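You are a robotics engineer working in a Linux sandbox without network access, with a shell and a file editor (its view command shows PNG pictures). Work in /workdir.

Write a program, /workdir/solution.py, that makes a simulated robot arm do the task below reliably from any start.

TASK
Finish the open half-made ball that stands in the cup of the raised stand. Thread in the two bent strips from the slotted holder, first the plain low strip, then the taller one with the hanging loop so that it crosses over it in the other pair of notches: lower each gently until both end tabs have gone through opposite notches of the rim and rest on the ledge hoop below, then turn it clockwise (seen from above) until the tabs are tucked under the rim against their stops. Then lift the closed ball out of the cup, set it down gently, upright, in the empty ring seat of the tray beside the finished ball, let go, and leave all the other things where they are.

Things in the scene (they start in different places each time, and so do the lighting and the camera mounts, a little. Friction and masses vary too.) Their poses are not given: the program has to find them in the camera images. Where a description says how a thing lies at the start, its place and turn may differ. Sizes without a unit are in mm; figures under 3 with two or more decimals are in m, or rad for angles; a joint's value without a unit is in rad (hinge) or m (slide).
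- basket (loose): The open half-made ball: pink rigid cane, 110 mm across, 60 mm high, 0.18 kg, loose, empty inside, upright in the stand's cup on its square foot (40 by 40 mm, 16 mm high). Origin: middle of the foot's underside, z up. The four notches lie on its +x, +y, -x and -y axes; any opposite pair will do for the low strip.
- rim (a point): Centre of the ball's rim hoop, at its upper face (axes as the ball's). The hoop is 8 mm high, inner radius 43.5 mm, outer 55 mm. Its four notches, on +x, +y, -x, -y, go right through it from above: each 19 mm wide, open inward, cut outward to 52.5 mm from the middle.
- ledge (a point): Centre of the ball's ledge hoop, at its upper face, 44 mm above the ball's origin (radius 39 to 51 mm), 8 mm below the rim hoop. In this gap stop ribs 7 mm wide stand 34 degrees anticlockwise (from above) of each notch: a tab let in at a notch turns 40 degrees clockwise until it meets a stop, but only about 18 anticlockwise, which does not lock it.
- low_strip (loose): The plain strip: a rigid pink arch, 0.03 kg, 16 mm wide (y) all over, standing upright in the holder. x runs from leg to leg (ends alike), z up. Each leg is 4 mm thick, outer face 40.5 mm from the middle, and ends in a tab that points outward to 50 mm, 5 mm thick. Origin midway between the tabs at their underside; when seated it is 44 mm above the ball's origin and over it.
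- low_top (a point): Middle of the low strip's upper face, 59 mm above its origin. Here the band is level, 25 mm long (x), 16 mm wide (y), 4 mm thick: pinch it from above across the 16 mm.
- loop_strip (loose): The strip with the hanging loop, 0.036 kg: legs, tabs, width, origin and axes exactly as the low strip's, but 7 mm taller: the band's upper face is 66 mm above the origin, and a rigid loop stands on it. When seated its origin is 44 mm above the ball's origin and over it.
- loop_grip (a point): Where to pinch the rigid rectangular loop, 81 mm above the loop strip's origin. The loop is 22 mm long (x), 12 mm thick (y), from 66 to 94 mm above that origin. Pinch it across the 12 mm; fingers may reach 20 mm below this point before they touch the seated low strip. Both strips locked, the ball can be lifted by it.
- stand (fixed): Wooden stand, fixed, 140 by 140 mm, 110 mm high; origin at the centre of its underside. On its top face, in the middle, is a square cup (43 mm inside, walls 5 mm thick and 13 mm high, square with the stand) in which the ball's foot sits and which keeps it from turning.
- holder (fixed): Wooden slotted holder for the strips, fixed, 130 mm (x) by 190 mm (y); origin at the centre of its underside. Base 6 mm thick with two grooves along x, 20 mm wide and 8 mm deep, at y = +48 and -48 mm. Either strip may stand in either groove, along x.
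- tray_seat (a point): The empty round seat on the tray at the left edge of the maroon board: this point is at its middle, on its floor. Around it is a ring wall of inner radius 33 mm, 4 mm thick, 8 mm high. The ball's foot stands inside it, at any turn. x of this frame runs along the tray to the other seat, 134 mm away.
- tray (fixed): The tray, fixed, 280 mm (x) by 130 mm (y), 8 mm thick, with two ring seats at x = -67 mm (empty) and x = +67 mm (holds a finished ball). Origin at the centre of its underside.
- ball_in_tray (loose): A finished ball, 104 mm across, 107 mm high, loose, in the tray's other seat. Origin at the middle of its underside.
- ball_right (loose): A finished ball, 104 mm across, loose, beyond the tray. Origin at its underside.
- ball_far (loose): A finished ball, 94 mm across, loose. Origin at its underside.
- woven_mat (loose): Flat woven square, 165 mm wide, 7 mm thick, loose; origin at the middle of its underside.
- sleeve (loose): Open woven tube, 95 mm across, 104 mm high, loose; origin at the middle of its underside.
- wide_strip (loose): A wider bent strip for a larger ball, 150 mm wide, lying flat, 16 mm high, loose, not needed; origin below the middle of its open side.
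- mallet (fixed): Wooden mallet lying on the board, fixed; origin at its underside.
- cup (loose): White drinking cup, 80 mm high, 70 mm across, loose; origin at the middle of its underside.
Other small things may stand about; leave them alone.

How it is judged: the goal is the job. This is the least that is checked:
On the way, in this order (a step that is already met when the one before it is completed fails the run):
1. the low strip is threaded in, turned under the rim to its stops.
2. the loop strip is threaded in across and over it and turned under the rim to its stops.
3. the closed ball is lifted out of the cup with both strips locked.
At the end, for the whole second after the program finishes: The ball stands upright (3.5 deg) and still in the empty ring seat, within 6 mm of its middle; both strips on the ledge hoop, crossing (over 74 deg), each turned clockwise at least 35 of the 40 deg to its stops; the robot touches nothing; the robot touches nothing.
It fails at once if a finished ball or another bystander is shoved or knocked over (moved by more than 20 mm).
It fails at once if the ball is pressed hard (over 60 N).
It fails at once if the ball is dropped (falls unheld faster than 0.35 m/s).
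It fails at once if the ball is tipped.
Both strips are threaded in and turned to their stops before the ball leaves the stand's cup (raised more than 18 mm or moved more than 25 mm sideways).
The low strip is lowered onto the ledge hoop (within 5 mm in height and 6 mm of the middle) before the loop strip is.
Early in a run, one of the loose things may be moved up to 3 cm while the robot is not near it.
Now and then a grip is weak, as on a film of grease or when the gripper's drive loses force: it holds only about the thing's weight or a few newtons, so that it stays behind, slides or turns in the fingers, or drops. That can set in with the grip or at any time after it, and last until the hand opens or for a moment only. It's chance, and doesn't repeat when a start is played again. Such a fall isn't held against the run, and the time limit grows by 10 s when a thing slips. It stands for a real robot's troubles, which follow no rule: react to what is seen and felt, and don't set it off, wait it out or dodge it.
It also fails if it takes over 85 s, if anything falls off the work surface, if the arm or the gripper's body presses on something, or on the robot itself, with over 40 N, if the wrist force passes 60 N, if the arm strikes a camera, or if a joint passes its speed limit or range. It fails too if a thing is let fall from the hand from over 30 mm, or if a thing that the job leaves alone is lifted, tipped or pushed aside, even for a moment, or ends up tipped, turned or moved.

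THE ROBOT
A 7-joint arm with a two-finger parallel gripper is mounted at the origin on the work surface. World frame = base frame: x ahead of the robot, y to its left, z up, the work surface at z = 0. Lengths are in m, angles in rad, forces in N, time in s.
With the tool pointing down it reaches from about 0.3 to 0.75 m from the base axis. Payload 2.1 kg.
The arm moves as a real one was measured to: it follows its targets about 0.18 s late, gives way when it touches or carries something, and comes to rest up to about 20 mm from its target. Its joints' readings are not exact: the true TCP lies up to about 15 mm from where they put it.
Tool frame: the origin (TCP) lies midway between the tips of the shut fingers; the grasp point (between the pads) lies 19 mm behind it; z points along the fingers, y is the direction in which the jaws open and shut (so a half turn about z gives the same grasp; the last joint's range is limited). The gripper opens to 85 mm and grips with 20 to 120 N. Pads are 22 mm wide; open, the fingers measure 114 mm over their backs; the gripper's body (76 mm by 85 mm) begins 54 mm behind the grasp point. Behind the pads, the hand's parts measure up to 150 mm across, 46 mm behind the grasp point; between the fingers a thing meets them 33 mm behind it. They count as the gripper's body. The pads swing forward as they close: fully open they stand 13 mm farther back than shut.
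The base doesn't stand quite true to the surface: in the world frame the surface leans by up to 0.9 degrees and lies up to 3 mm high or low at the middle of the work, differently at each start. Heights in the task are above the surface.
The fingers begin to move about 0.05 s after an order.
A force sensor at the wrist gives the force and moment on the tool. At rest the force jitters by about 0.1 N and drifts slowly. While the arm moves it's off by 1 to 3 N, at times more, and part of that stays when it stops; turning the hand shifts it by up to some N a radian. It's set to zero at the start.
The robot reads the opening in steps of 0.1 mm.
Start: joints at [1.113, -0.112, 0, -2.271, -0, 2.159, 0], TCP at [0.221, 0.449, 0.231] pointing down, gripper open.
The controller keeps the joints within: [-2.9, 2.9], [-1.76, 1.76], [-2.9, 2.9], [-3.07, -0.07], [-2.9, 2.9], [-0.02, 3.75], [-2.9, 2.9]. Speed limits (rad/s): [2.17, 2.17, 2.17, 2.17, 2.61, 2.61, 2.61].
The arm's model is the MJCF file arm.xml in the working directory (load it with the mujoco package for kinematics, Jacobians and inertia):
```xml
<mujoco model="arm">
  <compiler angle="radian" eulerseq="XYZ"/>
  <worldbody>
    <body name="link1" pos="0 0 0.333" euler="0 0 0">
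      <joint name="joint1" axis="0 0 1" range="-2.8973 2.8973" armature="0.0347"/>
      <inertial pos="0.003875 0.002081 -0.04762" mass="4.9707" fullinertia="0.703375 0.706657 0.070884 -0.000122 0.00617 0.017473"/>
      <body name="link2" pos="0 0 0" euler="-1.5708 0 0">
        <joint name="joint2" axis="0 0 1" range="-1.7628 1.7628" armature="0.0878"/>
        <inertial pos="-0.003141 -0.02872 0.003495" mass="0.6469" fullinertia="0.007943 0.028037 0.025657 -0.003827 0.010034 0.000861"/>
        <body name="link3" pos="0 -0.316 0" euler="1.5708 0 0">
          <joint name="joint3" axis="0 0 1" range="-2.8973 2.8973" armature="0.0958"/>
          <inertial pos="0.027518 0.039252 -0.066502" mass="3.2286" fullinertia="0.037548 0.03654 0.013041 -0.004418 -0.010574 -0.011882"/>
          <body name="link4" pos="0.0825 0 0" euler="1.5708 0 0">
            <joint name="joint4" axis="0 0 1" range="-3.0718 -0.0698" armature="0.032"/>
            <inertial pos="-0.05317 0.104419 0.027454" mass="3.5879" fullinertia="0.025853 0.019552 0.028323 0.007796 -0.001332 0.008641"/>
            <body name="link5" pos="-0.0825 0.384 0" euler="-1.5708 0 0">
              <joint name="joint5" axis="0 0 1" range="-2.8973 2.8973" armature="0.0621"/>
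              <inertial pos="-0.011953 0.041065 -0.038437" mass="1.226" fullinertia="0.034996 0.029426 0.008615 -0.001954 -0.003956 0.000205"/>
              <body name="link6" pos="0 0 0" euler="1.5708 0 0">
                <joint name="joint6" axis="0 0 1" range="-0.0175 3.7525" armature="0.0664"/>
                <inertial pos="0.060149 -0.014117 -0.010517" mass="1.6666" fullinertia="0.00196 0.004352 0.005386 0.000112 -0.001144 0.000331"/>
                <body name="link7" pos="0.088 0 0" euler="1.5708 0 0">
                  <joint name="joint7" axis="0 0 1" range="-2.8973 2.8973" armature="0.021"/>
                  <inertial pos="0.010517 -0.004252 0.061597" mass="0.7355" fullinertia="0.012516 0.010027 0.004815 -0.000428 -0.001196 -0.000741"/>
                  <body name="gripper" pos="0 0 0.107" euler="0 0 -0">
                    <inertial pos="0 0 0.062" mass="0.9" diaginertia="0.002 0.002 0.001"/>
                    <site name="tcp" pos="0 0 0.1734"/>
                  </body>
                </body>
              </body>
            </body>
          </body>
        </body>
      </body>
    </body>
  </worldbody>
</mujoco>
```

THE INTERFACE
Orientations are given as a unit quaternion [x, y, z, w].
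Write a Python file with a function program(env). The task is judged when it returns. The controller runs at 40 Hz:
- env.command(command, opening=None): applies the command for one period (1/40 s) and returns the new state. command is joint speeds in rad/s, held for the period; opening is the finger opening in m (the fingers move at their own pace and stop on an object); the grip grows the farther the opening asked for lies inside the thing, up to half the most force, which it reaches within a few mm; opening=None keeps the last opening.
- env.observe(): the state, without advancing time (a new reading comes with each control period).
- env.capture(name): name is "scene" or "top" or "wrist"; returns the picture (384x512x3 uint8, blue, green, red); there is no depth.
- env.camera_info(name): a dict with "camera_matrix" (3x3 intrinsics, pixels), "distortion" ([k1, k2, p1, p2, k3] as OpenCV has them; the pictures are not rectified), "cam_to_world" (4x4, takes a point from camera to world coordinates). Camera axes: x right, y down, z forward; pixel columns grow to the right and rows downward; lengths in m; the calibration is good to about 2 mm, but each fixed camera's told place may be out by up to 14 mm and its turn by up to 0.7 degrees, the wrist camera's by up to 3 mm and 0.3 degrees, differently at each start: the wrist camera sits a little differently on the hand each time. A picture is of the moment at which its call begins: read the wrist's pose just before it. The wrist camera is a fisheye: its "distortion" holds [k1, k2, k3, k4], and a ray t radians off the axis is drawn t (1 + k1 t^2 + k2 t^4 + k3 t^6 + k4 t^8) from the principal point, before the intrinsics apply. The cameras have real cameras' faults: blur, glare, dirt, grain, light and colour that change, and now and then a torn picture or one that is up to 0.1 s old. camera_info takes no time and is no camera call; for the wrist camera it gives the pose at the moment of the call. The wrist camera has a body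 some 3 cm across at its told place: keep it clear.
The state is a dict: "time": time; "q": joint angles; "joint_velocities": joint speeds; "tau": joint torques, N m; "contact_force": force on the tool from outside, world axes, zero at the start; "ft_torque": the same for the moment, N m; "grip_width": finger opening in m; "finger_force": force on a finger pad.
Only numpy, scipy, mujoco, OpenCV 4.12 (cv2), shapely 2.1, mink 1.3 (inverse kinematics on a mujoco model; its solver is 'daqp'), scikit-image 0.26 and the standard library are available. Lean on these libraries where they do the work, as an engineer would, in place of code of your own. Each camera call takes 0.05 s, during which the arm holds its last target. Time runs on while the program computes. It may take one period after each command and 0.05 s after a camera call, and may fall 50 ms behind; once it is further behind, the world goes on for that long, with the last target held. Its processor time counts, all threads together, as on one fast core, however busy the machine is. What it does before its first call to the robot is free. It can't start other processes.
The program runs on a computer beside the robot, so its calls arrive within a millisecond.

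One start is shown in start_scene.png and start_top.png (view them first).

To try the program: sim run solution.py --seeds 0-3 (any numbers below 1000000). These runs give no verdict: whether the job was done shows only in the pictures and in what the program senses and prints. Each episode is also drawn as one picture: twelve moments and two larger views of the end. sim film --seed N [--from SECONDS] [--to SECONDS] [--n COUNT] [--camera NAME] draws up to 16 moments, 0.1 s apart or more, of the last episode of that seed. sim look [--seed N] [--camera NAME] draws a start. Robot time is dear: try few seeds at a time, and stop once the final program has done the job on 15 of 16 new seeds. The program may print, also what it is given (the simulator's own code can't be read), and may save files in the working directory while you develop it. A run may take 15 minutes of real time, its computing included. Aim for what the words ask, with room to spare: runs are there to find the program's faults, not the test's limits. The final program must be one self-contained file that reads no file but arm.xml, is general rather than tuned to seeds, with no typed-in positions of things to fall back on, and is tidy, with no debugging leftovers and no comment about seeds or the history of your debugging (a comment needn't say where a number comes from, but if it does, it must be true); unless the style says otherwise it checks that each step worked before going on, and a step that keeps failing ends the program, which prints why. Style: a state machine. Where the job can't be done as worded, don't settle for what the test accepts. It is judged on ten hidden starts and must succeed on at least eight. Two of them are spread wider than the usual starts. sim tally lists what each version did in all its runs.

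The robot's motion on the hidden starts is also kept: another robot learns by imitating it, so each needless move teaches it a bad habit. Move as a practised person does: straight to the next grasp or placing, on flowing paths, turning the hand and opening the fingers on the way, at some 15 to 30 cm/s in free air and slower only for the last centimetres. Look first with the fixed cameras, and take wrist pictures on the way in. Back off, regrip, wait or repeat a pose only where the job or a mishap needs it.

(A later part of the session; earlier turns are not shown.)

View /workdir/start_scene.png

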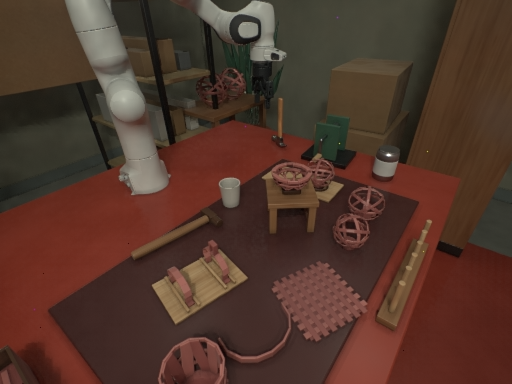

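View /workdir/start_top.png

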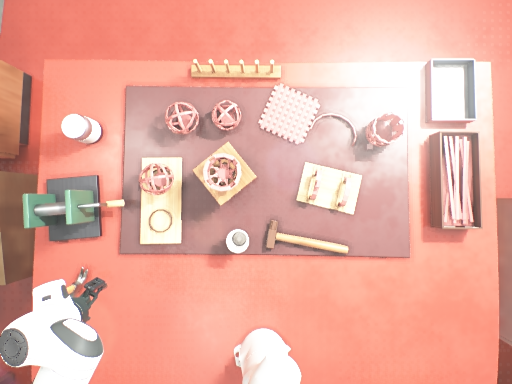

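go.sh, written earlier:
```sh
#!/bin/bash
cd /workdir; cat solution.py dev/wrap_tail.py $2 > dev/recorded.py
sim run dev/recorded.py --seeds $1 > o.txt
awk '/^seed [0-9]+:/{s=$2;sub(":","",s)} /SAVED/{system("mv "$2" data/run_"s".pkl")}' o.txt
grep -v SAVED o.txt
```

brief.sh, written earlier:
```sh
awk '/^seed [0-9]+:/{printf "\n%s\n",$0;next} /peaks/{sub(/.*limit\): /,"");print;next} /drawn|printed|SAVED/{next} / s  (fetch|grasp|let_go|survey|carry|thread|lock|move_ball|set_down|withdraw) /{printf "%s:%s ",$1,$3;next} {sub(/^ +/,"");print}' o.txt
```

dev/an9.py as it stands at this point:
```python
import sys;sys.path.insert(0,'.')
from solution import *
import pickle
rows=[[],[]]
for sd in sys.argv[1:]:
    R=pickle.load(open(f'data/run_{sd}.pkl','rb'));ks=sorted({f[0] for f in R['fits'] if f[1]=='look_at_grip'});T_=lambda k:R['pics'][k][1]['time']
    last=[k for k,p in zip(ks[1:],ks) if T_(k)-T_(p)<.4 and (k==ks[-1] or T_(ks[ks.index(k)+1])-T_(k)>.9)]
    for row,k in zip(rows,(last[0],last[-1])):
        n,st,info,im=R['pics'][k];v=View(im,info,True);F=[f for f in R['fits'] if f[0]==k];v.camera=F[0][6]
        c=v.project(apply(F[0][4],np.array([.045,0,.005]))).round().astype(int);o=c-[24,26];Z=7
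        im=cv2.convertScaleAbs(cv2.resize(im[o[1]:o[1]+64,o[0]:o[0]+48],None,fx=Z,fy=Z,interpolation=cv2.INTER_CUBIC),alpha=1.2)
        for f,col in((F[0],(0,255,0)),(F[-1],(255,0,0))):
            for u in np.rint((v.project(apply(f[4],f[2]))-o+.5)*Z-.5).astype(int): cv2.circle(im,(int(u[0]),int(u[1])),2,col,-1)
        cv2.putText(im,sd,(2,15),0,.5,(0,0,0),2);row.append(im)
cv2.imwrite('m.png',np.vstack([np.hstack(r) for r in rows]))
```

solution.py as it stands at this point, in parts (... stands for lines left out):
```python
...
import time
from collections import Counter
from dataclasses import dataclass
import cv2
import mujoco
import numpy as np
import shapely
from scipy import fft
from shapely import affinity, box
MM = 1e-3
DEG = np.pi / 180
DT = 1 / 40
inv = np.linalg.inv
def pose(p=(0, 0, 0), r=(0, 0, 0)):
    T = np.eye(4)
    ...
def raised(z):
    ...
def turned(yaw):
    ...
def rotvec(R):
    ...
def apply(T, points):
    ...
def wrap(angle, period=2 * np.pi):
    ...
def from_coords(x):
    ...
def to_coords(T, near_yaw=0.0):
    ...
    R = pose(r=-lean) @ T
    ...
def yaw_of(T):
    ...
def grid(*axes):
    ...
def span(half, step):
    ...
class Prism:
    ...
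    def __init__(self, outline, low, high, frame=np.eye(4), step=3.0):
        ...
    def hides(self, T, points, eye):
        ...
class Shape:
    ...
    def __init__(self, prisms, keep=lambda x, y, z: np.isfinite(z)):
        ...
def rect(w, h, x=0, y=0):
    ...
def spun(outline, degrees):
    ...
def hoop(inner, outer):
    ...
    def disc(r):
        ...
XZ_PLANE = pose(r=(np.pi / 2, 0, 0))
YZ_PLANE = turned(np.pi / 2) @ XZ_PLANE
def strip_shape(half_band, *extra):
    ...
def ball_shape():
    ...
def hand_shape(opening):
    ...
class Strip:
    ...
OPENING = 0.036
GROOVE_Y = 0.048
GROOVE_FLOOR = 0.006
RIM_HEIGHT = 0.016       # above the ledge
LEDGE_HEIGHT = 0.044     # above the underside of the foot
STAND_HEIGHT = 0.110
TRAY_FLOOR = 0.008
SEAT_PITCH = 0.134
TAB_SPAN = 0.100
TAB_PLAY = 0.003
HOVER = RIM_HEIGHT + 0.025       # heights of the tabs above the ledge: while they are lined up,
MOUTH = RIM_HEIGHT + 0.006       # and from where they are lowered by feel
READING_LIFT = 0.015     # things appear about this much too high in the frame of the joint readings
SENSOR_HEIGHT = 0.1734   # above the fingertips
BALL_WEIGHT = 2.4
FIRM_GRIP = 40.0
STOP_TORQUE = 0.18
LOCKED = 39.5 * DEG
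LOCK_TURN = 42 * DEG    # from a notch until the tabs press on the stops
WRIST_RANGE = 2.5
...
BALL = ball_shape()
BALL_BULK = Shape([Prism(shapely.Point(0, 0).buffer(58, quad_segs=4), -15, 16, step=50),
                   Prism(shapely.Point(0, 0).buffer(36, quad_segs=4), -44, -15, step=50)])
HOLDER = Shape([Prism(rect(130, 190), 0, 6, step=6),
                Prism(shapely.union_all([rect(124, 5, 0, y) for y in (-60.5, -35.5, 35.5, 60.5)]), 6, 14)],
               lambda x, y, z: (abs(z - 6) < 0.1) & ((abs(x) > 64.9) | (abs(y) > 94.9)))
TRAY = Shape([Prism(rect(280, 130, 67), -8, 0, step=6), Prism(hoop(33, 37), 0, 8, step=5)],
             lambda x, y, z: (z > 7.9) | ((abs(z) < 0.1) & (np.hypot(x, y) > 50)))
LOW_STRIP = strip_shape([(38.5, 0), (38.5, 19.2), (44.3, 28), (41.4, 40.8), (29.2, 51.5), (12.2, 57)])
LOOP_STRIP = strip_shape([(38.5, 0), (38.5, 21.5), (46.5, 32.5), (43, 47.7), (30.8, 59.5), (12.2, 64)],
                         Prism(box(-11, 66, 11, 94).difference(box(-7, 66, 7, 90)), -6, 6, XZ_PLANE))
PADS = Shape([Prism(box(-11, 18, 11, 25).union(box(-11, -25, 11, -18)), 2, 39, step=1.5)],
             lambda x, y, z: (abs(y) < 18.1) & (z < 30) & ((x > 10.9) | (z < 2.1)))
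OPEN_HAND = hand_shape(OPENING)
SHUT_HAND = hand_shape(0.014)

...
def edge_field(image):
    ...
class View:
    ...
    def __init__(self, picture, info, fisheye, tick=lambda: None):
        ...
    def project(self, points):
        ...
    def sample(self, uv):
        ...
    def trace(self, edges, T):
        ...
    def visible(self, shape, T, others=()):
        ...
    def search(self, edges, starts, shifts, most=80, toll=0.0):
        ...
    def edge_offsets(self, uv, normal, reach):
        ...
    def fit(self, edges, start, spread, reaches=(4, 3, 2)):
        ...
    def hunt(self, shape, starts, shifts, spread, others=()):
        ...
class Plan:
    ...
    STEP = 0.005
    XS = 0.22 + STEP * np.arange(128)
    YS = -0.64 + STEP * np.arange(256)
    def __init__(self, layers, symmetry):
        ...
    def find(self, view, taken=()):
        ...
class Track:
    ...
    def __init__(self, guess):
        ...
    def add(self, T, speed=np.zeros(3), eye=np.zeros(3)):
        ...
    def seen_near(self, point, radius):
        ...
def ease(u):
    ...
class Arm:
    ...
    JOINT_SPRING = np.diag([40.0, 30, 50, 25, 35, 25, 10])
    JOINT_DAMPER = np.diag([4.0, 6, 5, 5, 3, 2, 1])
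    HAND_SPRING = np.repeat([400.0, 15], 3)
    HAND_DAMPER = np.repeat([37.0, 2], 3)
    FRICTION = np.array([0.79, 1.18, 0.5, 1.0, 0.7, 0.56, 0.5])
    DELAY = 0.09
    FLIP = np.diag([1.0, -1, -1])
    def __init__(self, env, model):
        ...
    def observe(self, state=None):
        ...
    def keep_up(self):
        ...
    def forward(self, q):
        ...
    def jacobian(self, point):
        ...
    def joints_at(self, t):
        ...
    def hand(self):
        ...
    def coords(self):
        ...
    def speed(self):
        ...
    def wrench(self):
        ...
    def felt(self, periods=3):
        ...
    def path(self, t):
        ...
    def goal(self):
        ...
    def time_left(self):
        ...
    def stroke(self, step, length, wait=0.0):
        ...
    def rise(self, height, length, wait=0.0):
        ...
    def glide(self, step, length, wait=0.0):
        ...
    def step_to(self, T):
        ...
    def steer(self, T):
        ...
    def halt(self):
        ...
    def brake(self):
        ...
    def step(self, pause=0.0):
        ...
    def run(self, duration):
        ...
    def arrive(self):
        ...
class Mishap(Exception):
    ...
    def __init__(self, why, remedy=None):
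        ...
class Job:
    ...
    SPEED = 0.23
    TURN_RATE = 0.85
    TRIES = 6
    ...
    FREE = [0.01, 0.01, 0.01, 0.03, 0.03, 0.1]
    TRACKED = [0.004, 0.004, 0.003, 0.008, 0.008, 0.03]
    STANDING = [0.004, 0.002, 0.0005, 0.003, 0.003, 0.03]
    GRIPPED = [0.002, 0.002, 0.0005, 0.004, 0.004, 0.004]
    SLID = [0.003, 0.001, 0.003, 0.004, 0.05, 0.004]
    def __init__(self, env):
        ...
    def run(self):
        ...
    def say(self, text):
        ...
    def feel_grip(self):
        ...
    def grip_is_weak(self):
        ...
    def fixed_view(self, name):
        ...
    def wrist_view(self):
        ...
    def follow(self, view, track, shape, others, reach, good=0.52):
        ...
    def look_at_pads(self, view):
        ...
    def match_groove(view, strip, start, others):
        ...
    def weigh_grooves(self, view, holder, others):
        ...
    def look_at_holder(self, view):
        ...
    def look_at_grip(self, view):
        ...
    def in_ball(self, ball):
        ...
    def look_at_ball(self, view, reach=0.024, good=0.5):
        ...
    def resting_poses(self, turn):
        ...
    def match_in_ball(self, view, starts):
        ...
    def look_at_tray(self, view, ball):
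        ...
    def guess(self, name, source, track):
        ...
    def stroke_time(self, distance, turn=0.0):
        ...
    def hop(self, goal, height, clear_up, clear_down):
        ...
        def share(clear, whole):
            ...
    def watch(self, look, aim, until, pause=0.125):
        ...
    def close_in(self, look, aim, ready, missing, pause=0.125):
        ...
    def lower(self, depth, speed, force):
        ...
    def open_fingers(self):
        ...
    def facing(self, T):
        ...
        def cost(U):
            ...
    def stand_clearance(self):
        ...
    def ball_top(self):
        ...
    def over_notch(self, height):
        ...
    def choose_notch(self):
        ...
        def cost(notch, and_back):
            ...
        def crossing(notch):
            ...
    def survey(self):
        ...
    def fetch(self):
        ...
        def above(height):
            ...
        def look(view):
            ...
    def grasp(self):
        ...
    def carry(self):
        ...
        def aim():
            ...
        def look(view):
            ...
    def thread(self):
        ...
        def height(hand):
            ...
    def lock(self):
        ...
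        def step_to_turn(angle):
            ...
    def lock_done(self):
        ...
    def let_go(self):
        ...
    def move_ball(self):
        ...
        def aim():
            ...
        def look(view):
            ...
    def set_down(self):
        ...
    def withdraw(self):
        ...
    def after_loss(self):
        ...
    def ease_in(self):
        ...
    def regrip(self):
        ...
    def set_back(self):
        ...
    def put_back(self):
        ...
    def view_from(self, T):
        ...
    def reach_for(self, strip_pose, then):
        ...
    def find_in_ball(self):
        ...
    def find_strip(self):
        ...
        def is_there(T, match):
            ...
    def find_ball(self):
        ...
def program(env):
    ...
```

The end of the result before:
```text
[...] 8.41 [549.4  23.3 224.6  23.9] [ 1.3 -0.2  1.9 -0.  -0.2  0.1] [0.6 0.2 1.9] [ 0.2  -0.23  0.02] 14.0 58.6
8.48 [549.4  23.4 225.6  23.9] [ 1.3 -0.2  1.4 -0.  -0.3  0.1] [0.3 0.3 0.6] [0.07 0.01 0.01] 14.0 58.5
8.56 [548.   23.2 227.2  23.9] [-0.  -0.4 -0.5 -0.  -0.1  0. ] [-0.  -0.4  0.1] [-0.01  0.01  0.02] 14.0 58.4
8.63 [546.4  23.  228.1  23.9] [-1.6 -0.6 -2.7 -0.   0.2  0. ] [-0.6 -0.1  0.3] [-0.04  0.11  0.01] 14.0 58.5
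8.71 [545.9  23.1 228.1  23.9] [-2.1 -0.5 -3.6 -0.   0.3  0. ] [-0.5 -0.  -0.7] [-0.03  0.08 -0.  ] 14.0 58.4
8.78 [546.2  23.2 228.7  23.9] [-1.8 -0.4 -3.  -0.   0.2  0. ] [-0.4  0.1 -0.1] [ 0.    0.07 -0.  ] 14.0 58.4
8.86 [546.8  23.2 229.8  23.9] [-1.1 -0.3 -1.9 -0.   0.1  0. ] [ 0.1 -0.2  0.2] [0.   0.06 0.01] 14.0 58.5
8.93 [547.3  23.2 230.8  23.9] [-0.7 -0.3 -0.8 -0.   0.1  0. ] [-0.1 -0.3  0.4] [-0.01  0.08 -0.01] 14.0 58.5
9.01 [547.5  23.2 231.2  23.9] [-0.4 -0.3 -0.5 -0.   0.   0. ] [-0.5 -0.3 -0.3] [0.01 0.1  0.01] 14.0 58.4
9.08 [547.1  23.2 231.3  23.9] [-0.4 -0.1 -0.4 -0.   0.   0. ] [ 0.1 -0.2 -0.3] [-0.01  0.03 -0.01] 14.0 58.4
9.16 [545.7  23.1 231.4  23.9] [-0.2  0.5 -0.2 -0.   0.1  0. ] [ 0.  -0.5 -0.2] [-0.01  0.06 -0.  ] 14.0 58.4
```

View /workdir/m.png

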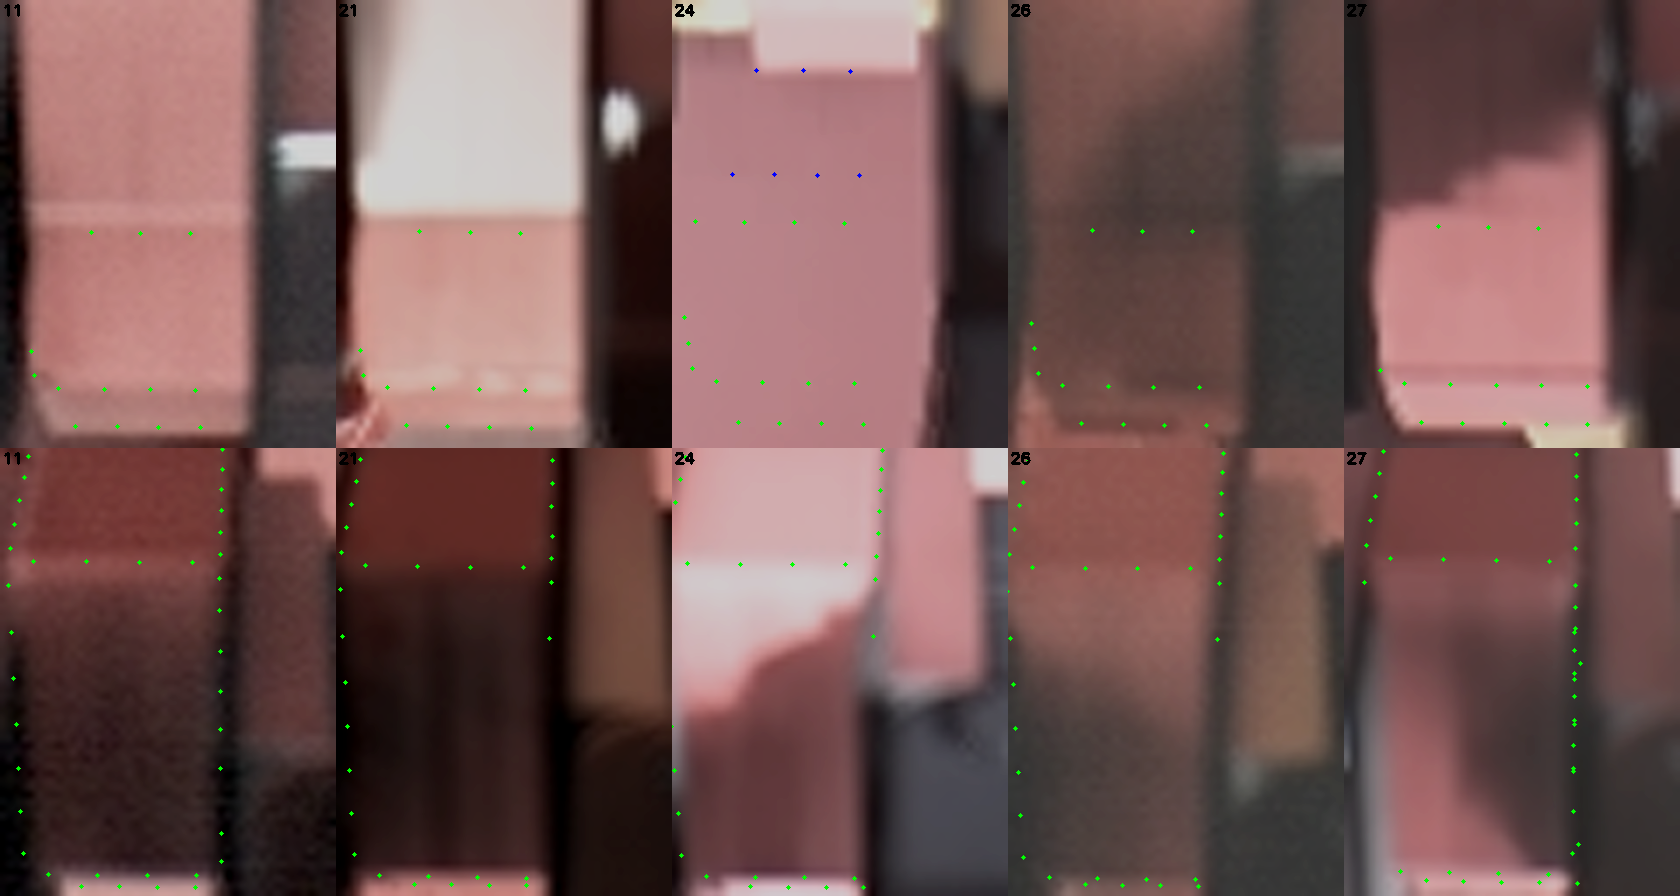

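```bash
cd /workdir && sed -i 's/\[.045,0,.005\]/[-.045,0,.005]/' dev/an9.py && python dev/an9.py 11 21 20 26 27
```

View /workdir/m.png

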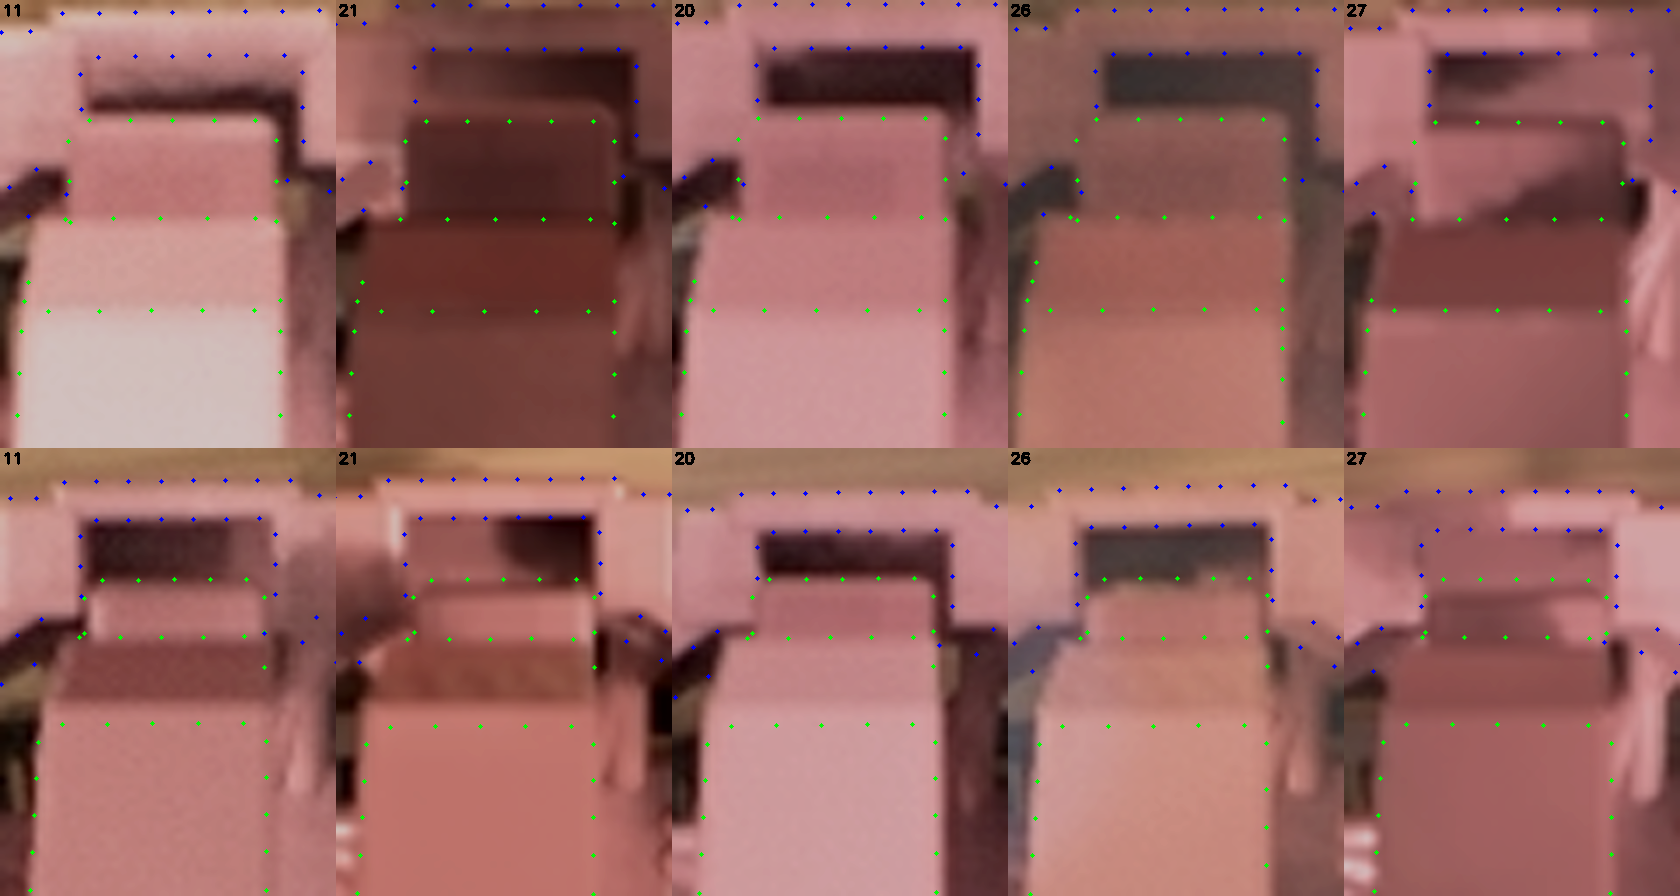

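```bash
cd /workdir && cat > dev/an10.py <<'E'
import sys;sys.path.insert(0,'.')
from solution import *
import pickle
from scipy.optimize import least_squares
np.set_printoptions(precision=1,suppress=True,linewidth=220,floatmode='fixed',sign=' ')
M=mujoco.MjModel.from_xml_path('arm.xml')
for shape,isloop in((LOOP_STRIP,True),(LOW_STRIP,False)):
  obs=[];nv=0;keys={}
  for sd in [s for s in range(9,29) if s not in(19,22)]:
    R=pickle.load(open(f'data/run_{sd}.pkl','rb'));S=R['steps']
    class E:
        def observe(s):return S[0][0]
    A=Arm(E(),M);seen=set()
    for k,who,e,s,T,m,cam in R['fits']:
        if who not in('look_at_holder','look_at_grip') or (e[:,2].max()>.06)!=isloop or m<.42 or k in seen: continue
        seen.add(k);n,st,info,im=R['pics'][k];H=A.forward(st['q'])
        if who=='look_at_holder' and np.linalg.norm((H-T)[:3,3])>.19: continue
        if who=='look_at_grip' and (st['finger_force']<40 or k%3): continue
        v=View(im,info,True);v.camera=cam;ed=v.visible(shape,T,[(OPEN_HAND if who=='look_at_holder' else SHUT_HAND,H)]);ed=ed[abs(ed[:,1,1])>.9]
        for x,z in {(round(p[0]*1e3,1),round(p[2]*1e3,1)) for p in ed[:,0]}:
            if (np.hypot(ed[:,0,0]*1e3-x,ed[:,0,2]*1e3-z)<.2).sum()<3: continue
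            P=np.array([[x,y,z] for y in np.linspace(-4,4,9)])*MM;uv=v.project(apply(T,P));d=uv[-1]-uv[0];nn=np.array([d[1],-d[0]])/np.hypot(*d)
            J=[(v.project(apply(T,P[4]+u))-uv[4])@nn for u in([MM,0,0],[0,0,MM])]
            stp=np.arange(-5.5,5.6,.25);pr=v.sample(uv[:,None]+stp[:,None]*nn).mean(0);g=np.linalg.norm(pr[4:]-pr[:-4],axis=1);j=g.argmax()
            if 0<j<len(g)-1 and g[j]>7 and g[j]>2.2*np.median(g):
                obs.append((nv,keys.setdefault((abs(x),z),len(keys)),np.sign(x),*J,stp[2:-2][j],who=='look_at_grip'))
        nv+=1
  O=np.array(obs);vi,ki=O[:,0].astype(int),O[:,1].astype(int);K=np.array(list(keys));known=(K[:,1]<5.1)|(K[:,1]>80)
  def res(p):
    a=p[:2*len(K)].reshape(-1,2);b=p[2*len(K):].reshape(-1,2)
    return np.r_[(O[:,3]*(O[:,2]*a[ki,0]+b[vi,0])+O[:,4]*(a[ki,1]+b[vi,1])-O[:,5])/.5,(a/np.where(known,.02,2.)[:,None]).ravel(),(b/[3,.6]).ravel()]
  p=np.zeros(2*len(K)+2*nv);r0=res(p);Jm=np.array([res(e)-r0 for e in np.eye(len(p))]).T;w=np.ones(len(r0))
  for _ in range(15): p=-np.linalg.solve(Jm.T*w@Jm,Jm.T@(w*r0));r=res(p);w[:len(O)]=1/(1+r[:len(O)]**2)
  a=p[:2*len(K)].reshape(-1,2);b=p[2*len(K):].reshape(-1,2)
  for i in np.argsort(K[:,1]): print(K[i],'->',K[i]+a[i],'n',[(int(((ki==i)&(O[:,2]==s)).sum())) for s in(-1,1)],'res',np.median(abs(r[:len(O)][ki==i])*.5).round(2))
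  for g in(0,1): print('view shift',g,np.median(b[np.unique(vi[O[:,6]==g])],0))
E
python dev/an10.py
```

```text
Traceback (most recent call last):
  File "/workdir/dev/an10.py", line 15, in <module>
    if who not in('look_at_holder','look_at_grip') or (e[:,2].max()>.06)!=isloop or m<.42 or k in seen: continue
                                                       ~~~~~~~~~~^^
ValueError: zero-size array to reduction operation maximum which has no identity
```

```bash
cd /workdir && sed -i "s/or (e\[:,2\].max()>.06)!=isloop or m<.42/or m<.42 or (e[:,2].max()>.06)!=isloop/" dev/an10.py && OPENBLAS_NUM_THREADS=4 python dev/an10.py
```

```text
[ 50.0   5.0] -> [ 50.0   5.0] n [119, 0] res 0.41
[ 48.7  32.1] -> [ 48.9  33.0] n [56, 0] res 0.35
[ 44.8  48.7] -> [ 46.2  47.0] n [119, 122] res 0.26
[ 31.8  61.3] -> [ 32.2  60.7] n [71, 39] res 0.3
[ 12.4  66.0] -> [ 10.7  66.2] n [45, 0] res 0.11
[ 11.0  66.0] -> [ 11.1  67.1] n [106, 0] res 0.16
[ 11.0  94.0] -> [ 11.0  94.0] n [109, 93] res 0.44
view shift 0 [-0.0  0.1]
view shift 1 [ 0.1 -0.0]
[ 50.0   5.0] -> [ 50.0   5.0] n [111, 0] res 0.61
[ 46.4  27.6] -> [ 46.3  30.3] n [70, 0] res 0.19
[ 43.2  41.9] -> [ 42.9  43.4] n [118, 128] res 0.23
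[ 30.2  53.3] -> [ 30.0  54.5] n [63, 37] res 0.27
[ 12.5  59.0] -> [ 11.9  59.4] n [48, 72] res 0.25
view shift 0 [-0.5  0.1]
view shift 1 [-0.5 -0.0]
```

```bash
cd /workdir && cat >> dev/an10.py <<'E'
  for i in np.argsort(K[:,1]):
    print(K[i],[f"{'hand' if g else 'hold'}{s:+d}: {np.median(O[m_,5]/O[m_,3]):+.2f} ({m_.sum()})" for g in(0,1) for s in(-1,1) if (m_:=(ki==i)&(O[:,2]==s)&(O[:,6]==g)).sum()>3])
E
OPENBLAS_NUM_THREADS=4 python dev/an10.py | grep h
```

```text
view shift 0 [-0.0  0.1]
view shift 1 [ 0.1 -0.0]
[ 50.0   5.0] ['hold-1: -0.41 (67)', 'hand-1: +0.00 (52)']
[ 48.7  32.1] ['hold-1: -2.51 (29)', 'hand-1: +0.00 (27)']
[ 44.8  48.7] ['hold-1: -1.71 (71)', 'hold+1: +0.60 (74)', 'hand-1: -1.63 (48)', 'hand+1: -0.75 (48)']
[ 31.8  61.3] ['hold-1: -0.32 (56)', 'hold+1: -0.20 (39)', 'hand-1: -0.85 (15)']
[ 12.4  66.0] ['hand-1: +1.81 (45)']
[ 11.0  66.0] ['hold-1: +0.15 (58)', 'hand-1: +0.45 (48)']
[ 11.0  94.0] ['hold-1: +0.17 (73)', 'hold+1: -0.15 (46)', 'hand-1: +0.29 (36)', 'hand+1: +0.14 (47)']
view shift 0 [-0.5  0.1]
view shift 1 [-0.5 -0.0]
[ 50.0   5.0] ['hold-1: -1.02 (46)', 'hand-1: -0.41 (65)']
[ 46.4  27.6] ['hold-1: +0.00 (35)', 'hand-1: +0.12 (35)']
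[ 43.2  41.9] ['hold-1: +0.15 (62)', 'hold+1: +0.20 (63)', 'hand-1: +0.11 (56)', 'hand+1: +0.18 (65)']
[ 30.2  53.3] ['hold-1: +0.00 (42)', 'hold+1: +0.20 (25)', 'hand-1: -0.11 (21)', 'hand+1: +0.24 (12)']
[ 12.5  59.0] ['hold-1: +0.16 (25)', 'hold+1: -0.85 (32)', 'hand-1: +0.23 (23)', 'hand+1: -0.84 (40)']
```

```bash
cd /workdir && sed -i 's/(46.5, 32.5), (43, 47.7), (30.8, 59.5), (12.2, 64)/(46.8, 33), (44.2, 46.3), (31.1, 59), (12.2, 64)/' solution.py && cat > dev/f.py <<'E'
# dev: the strip is left astride the rim, as when it catches in a weak grip
_thread=Job.thread;DONE=set()
def thread(s):
    a=s.arm
    if s.strip.name in DONE: return _thread(s)
    DONE.add(s.strip.name);d=.0045 if s.strip is s.low else -.005
    a.steer(s.over_notch(RIM_HEIGHT+.001)@pose((d,0,0)));a.arrive();s.holding=False;a.opening=s.strip.width+.001;a.run(.2)
    a.rise(-.023,.9);a.arrive();s.turn=0.
    raise Mishap('injected',s.regrip)
Job.thread=thread
E
dev/go.sh 19 dev/f.py >/dev/null; sh dev/brief.sh; python dev/show.py 19 f 0 60 | grep -v "follow\|look" | awk '{if($1!=t){n=0;t=$1}; if(n++<5)print}'
```

```text

seed 19: ran (34.33 s, 0.25 s of it while the program computed)
{'wrist_N': 16.23, 'joint_speed': 0.66}
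0.0:survey 0.1:fetch 4.8:grasp 5.0:carry 7.3:thread 9.1 s  mishap: injected
9.1 s  regrip (low strip)
9.4 s  mishap: the low strip does not rest on the ledge
9.4 s  find_in_ball (low strip)
11.2 s  the low strip stands 9 mm above the ledge, turned -0.5 deg
12.1:grasp 12.4:carry 13.7:thread 14.7:lock 16.6 s  turned 42.6 deg
16.6:let_go 16.8:fetch 19.1:grasp 19.4:carry 22.1:thread 24.7 s  mishap: injected
24.7 s  regrip (loop strip)
26.1:grasp 26.4:lock 28.1 s  turned 42.7 deg
28.1:move_ball 30.4:set_down 31.8:withdraw 32.8 s  the ball is 0.7 mm from the seat's middle and leans 0.4 deg
32.8 s  done
1 run
0.10 survey         n=104 m=0.94 [ 519.25 -284.97   10.77    0.72    0.4    -1.87] hand [221. 448. 229.]
9.25 <genexpr>      n=102 m=0.64 [551.45 -38.6  179.68   3.69  -8.74  26.91] hand [552. -39. 207.]
9.25 <genexpr>      n=109 m=0.53 [543.8  -42.37 179.24  -4.52   7.69  26.37] hand [552. -39. 207.]
9.25 <genexpr>      n=105 m=0.48 [545.06 -40.79 186.32  -0.4   -0.47  25.94] hand [552. -39. 207.]
9.25 <genexpr>      n=103 m=0.31 [546.74 -41.24 170.77  -0.4   -0.55  27.03] hand [552. -39. 207.]
10.45 <genexpr>      n=106 m=0.61 [549.91 -40.55 179.09   3.67  -8.76  26.54] hand [548. -40. 258.]
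10.45 <genexpr>      n=101 m=0.48 [546.93 -42.6  170.55  -0.37  -0.58  26.58] hand [548. -40. 258.]
10.45 <genexpr>      n=118 m=0.58 [544.36 -43.32 179.28  -4.46   7.69  26.1 ] hand [548. -40. 258.]
10.45 <genexpr>      n=101 m=0.54 [545.45 -42.12 186.32  -0.48  -0.57  26.28] hand [548. -40. 258.]
10.45 <genexpr>      n=104 m=0.71 [551.76 -39.1  179.65   4.11  -8.58  26.88] hand [548. -40. 258.]
24.88 <genexpr>      n=142 m=0.35 [542.01 -42.57 185.16  -0.44  -0.8  -71.27] hand [549. -40. 238.]
24.88 <genexpr>      n=148 m=0.25 [544.73 -51.17 176.68   8.14   2.66 -70.36] hand [549. -40. 238.]
24.88 <genexpr>      n=125 m=0.42 [544.91 -49.26 177.94  -8.92  -4.05 -70.23] hand [549. -40. 238.]
24.88 <genexpr>      n=133 m=0.42 [542.69 -45.63 169.9   -0.27  -0.83 -70.74] hand [549. -40. 238.]
```

```bash
cd /workdir && python dev/show.py 19 s 22.3 27 4 | cut -c1-130; python dev/show.py 19 s 11.6 13.2 3 | cut -c1-130; ls -t pics | head -1; python dev/show.py 19 p 22 29
```

View /workdir/m.png

```text
22.38 [546.4 -44.7 260.9 -68.6] [ 0.3 -0.5  0.5 -0.  -0.1 -0. ] [-0.  -1.1  1.6] [-0.33  0.14 -0.04] 10.5 61.5
22.48 [546.2 -44.3 260.9 -68.6] [ 0.8 -1.7  2.1 -0.1 -0.2  0. ] [ 0.1 -1.2  1.6] [-0.34  0.03 -0.02] 10.5 61.5
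22.57 [545.2 -42.5 259.  -68.5] [ 0.4 -1.5  1.8 -0.1 -0.1  0.1] [ 0.2  0.2 -0.7] [ 0.13  0.05 -0.01] 10.5 61.3
22.68 [544.1 -40.1 256.3 -68.5] [-0.5  0.4 -0.3 -0.1  0.   0.1] [-0.1 -0.2 -0.5] [-0.    0.03  0.  ] 10.5 61.3
22.77 [544.1 -39.8 255.5 -68.5] [-0.6  0.7 -1.1 -0.1  0.1  0.1] [ 0.2 -0.1 -0.3] [0.06 0.08 0.01] 12.4 0.0
22.88 [544.1 -40.2 255.7 -68.5] [-0.5  0.4 -0.9 -0.1  0.1  0.1] [ 0.3  0.1 -0.1] [ 0.09  0.05 -0.  ] 13.0 0.0
22.98 [544.2 -40.2 255.7 -68.6] [-0.4  0.4 -0.8 -0.1  0.1  0.1] [ 0.2  0.3 -0.1] [0.11 0.06 0.  ] 13.0 0.0
23.07 [544.3 -40.2 255.7 -68.5] [-0.4  0.4 -0.7 -0.1  0.   0.1] [0.1 0.1 0. ] [ 0.1   0.09 -0.02] 13.0 0.0
23.18 [544.6 -40.2 254.8 -68.5] [-0.   0.4  0.1 -0.1  0.   0.1] [0.1 0.3 0.2] [ 0.1   0.08 -0.01] 13.0 0.0
23.27 [545.1 -40.2 252.1 -68.5] [ 0.4  0.4  0.7 -0.1 -0.   0.1] [ 0.2 -0.3  0. ] [0.09 0.07 0.02] 13.0 0.0
23.38 [545.4 -40.3 248.2 -68.5] [ 0.7  0.3  0.6 -0.1 -0.   0.1] [0.3 0.4 0.3] [0.11 0.08 0.  ] 13.0 0.0
23.48 [545.4 -40.5 243.9 -68.6] [ 0.6  0.2  0.1 -0.1 -0.   0.1] [ 0.8 -0.6  0.3] [0.08 0.07 0.01] 13.0 0.0
23.57 [545.2 -40.5 239.6 -68.6] [ 0.4  0.1 -0.3 -0.   0.   0.1] [-0.3 -0.6 -1.2] [ 0.1   0.07 -0.  ] 13.0 0.0
23.68 [546.2 -40.6 239.4 -68.6] [ 1.4  0.1  3.1 -0.1 -0.2  0.1] [-0.9  0.4  4.2] [ 0.25  0.42 -0.02] 13.0 2.3
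23.77 [546.2 -40.6 239.3 -68.6] [ 1.3  0.1  5.2 -0.1 -0.2  0.1] [-1.1  0.7  5.4] [ 0.3   0.52 -0.01] 13.0 2.7
23.88 [546.6 -40.5 239.3 -68.6] [ 1.7  0.2  5.7 -0.  -0.3  0. ] [-1.5  0.7  6.4] [ 0.34  0.57 -0.02] 13.0 3.3
23.98 [546.9 -40.5 239.3 -68.6] [ 2.   0.2  5.7 -0.  -0.4  0. ] [-1.6  1.   7.9] [ 0.34  0.69 -0.01] 13.0 4.1
24.07 [546.8 -40.5 239.2 -68.6] [ 1.9  0.2  5.6 -0.  -0.4  0. ] [-1.8  0.9  8.7] [ 0.35  0.73 -0.01] 13.0 4.5
24.18 [546.8 -40.5 239.2 -68.6] [ 1.9  0.2  5.6 -0.  -0.4  0. ] [-2.2  1.   9.8] [ 0.37  0.8  -0.01] 13.0 5.0
24.27 [546.9 -40.5 239.1 -68.6] [ 1.9  0.2  5.5 -0.  -0.4  0. ] [-2.4  1.2 11.1] [ 0.39  0.88 -0.  ] 13.0 5.6
24.38 [546.8 -40.5 239.  -68.6] [ 1.9  0.2  5.5 -0.  -0.4  0. ] [-2.6  1.  12. ] [ 0.4   0.93 -0.01] 13.0 6.2
24.48 [546.8 -40.5 239.  -68.6] [ 1.9  0.2  5.4 -0.  -0.4  0. ] [-2.7  1.1 13.1] [ 0.41  1.   -0.02] 13.0 6.7
24.57 [546.8 -40.5 238.9 -68.6] [ 1.9  0.2  5.3 -0.  -0.4  0. ] [-2.9  1.4 13.9] [ 0.43  1.06 -0.02] 13.0 7.2
24.68 [546.8 -40.5 238.9 -68.6] [ 1.9  0.2  5.3 -0.  -0.4  0. ] [-3.1  1.3 15.1] [ 0.45  1.13 -0.02] 13.0 7.7
24.77 [546.7 -40.5 238.7 -68.6] [ 1.8  0.2  5.1 -0.  -0.4  0. ] [-2.2  1.1 12.9] [ 0.4   0.87 -0.02] 15.5 6.2
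24.88 [549.2 -40.4 237.6 -68.6] [ 4.3  0.3  4.  -0.  -0.8  0. ] [ 0.5  2.1 14.2] [ 0.74  0.12 -0.01] 30.0 7.5
25.02 [544.3 -41.7 227.9 -68.8] [-0.8 -0.7 -6.1  0.1  0.1 -0.2] [ 0.9  1.4 11.3] [ 0.53 -0.37 -0.01] 36.0 5.7
25.12 [544.5 -42.9 228.9 -68.9] [-1.1 -0.8 -7.   0.1  0.1 -0.3] [0.1 0.4 4.6] [0.28 0.02 0.02] 36.0 2.3
25.23 [543.9 -43.  229.1 -68.9] [-2.3  0.5 -8.8  0.2  0.2 -0.2] [0.9 0.4 2.8] [ 0.24 -0.11  0.01] 36.0 1.4
25.32 [543.5 -43.4 229.4 -68.8] [ -3.2   1.  -10.    0.2   0.4  -0.2] [1.3 0.5 1.9] [ 0.16 -0.25 -0.01] 36.0 1.2
25.43 [543.3 -44.1 229.8 -68.8] [-3.4  0.3 -9.7  0.2  0.4 -0.2] [0.5 0.2 0.9] [ 0.12 -0.16  0.02] 36.0 0.7
25.52 [542.9 -44.6 230.3 -68.9] [-3.8 -0.1 -9.2  0.2  0.5 -0.2] [ 0.1 -0.1  0.2] [ 0.06 -0.06  0.  ] 36.0 0.2
25.62 [542.7 -44.6 230.8 -68.9] [-4.  -0.2 -8.7  0.2  0.6 -0.2] [-0.1 -0.1 -0.3] [ 0.1   0.05 -0.  ] 36.0 0.0
25.73 [543.1 -44.8 231.9 -68.9] [-3.6 -0.4 -7.6  0.1  0.6 -0.2] [ 0.1 -0.2 -0.4] [0.1  0.05 0.01] 36.0 0.0
25.82 [544.3 -44.9 233.8 -68.8] [-2.4 -0.5 -5.7  0.1  0.5 -0.2] [ 0.  -0.4 -0.1] [0.11 0.04 0.  ] 36.0 0.0
25.93 [545.1 -45.  236.  -68.8] [-1.6 -0.5 -3.5  0.1  0.3 -0.2] [-0.1  0.1 -0.3] [0.09 0.04 0.  ] 36.0 0.0
26.02 [545.6 -44.9 237.6 -68.8] [-1.1 -0.5 -1.9  0.1  0.2 -0.2] [ 0.2 -0.1  0.1] [ 0.08  0.07 -0.01] 36.0 0.0
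26.12 [545.9 -44.7 238.3 -68.8] [-0.8 -0.3 -1.2  0.1  0.1 -0.1] [ 0.1  0.1 -0.1] [0.1  0.05 0.01] 36.0 0.0
26.23 [545.9 -44.6 238.3 -68.8] [-0.8 -0.2 -1.2  0.1  0.1 -0.1] [ 0.1 -0.2 -0.2] [0.08 0.08 0.01] 30.1 0.0
26.32 [545.9 -44.6 238.4 -68.8] [-0.8 -0.2 -1.2  0.   0.1 -0.1] [0.2 0.2 0.5] [0.15 0.03 0.  ] 15.2 7.7
26.43 [546.4 -44.7 238.9 -68.8] [-0.3 -0.2 -0.6  0.   0.  -0.1] [ 0.2 -0.1 -0.5] [ 0.11  0.07 -0.  ] 11.0 58.6
26.52 [546.3 -44.7 238.9 -68.8] [-0.4 -0.2 -0.6  0.   0.1 -0.1] [ 0.1 -0.2 -0.5] [ 0.1   0.05 -0.  ] 11.0 58.6
26.62 [545.9 -44.6 239.2 -68.8] [-0.8 -0.2 -0.9  0.   0.1  0.1] [-0.1 -0.1 -0.6] [0.1  0.06 0.01] 11.0 58.6
26.73 [546.  -44.6 239.6 -70.5] [-0.6 -0.2 -0.9  0.   0.1  0.5] [ 0.8 -0.1  0. ] [0.09 0.03 0.02] 11.0 58.6
26.82 [546.1 -44.6 239.6 -74.9] [-0.6 -0.2 -0.9  0.   0.1  0.5] [ 0.5  0.5 -0.5] [0.08 0.05 0.  ] 11.0 58.6
26.93 [546.1 -44.6 239.6 -80.6] [-0.6 -0.2 -0.9  0.   0.1  0.4] [ 0.1  0.4 -0.4] [ 0.11  0.06 -0.01] 11.0 58.6
11.60 [545.5 -42.2 256.4  26.4] [ 2.   0.3 -0.6 -0.   0.1  0.1] [0.1 0.6 0.5] [-0.07  0.2  -0.  ] 36.0 0.0
11.68 [543.6 -43.2 255.4  26.6] [ 1.8  0.2 -1.  -0.   0.   0.1] [-0.2  0.5  0.5] [-0.11  0.22 -0.  ] 36.0 0.0
11.75 [542.  -43.9 251.1  26.6] [ 0.9 -0.1 -1.  -0.   0.1  0.1] [-0.8 -0.6  0.6] [-0.17  0.41  0.01] 36.0 0.0
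11.82 [541.9 -43.9 243.5  26.7] [ 0.  -0.3 -0.9  0.   0.   0.1] [-0.  -0.5 -0.6] [-0.16  0.38  0.01] 36.0 0.0
11.90 [542.3 -43.5 236.   26.7] [-0.8 -0.4 -0.6  0.  -0.   0.1] [-0.4  0.2 -0.8] [-0.14  0.34 -0.01] 36.0 0.0
11.97 [542.8 -42.9 228.9  26.7] [-1.5 -0.2  0.1 -0.  -0.   0.1] [-1.  -0.1 -0.9] [-0.15  0.35  0.01] 36.0 0.0
12.05 [543.7 -42.3 224.1  26.7] [-1.5  0.1  0.9 -0.  -0.   0.1] [ 0.1  0.5 -2. ] [-0.14  0.36  0.01] 36.0 0.0
12.12 [544.4 -42.  223.   26.7] [-1.   0.4  0.8 -0.  -0.1  0.1] [0.  0.5 0. ] [-0.1   0.32  0.01] 36.0 0.0
12.20 [544.5 -42.  222.6  26.7] [-0.8  0.3  0.4 -0.  -0.1  0.1] [ 0.2 -0.2 -0.1] [-0.14  0.32  0.  ] 33.6 0.0
12.28 [544.6 -42.  222.   26.7] [-0.7  0.3 -0.1  0.  -0.   0.1] [ 0.1  0.2 -0.4] [-0.13  0.33 -0.  ] 22.8 0.0
12.35 [545.  -42.  221.9  26.7] [-0.4  0.3 -0.2  0.  -0.   0.1] [-0.3  0.4 -0.2] [-0.11  0.47 -0.  ] 14.1 58.4
12.43 [545.2 -42.1 222.2  26.7] [-0.2  0.3  0.  -0.  -0.1  0.1] [ 0.1  0.2 -0.6] [-0.15  0.36 -0.01] 14.1 58.5
12.50 [545.2 -42.1 222.2  26.7] [-0.2  0.3  0.1 -0.  -0.1  0.1] [ 0.2  0.2 -0.7] [-0.15  0.35 -0.01] 14.1 58.5
12.57 [545.  -42.1 223.3  26.6] [-0.2  0.3 -0.3  0.  -0.   0. ] [ 0.5  0.2 -1.9] [-0.14  0.37 -0.  ] 14.1 58.5
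12.65 [544.1 -42.3 228.1  26.6] [-0.1  0.5 -1.3  0.1  0.  -0. ] [-0.1  0.4 -1.6] [-0.15  0.36 -0.01] 14.1 58.5
12.72 [543.1 -42.5 234.8  26.5] [-0.   0.7 -1.9  0.1  0.1 -0. ] [-0.2  0.2 -1. ] [-0.17  0.38 -0.  ] 14.1 58.5
12.85 [540.7 -42.4 245.5  26.4] [-2.1  0.6 -3.2  0.3  0.3 -0. ] [-0.1 -0.  -0.4] [-0.13  0.36 -0.  ] 14.1 58.5
12.93 [541.5 -42.3 250.1  26.3] [-2.1  0.2 -3.4  0.3  0.1 -0.1] [ 0.3  0.  -0.1] [-0.08  0.26  0.02] 14.1 58.5
13.05 [544.8 -42.  255.   25.9] [-1.4 -0.9  0.2  0.  -0.  -0.2] [ 0.5  0.6 -0.3] [-0.06  0.14 -0.  ] 14.1 58.5
13.18 [546.9 -40.2 258.9  25.9] [ 0.2  0.2  2.   0.1 -0.2 -0.1] [ 1.6  0.9 -0.1] [ 0.02 -0.03 -0.  ] 14.1 58.5
film_65_19.png
```

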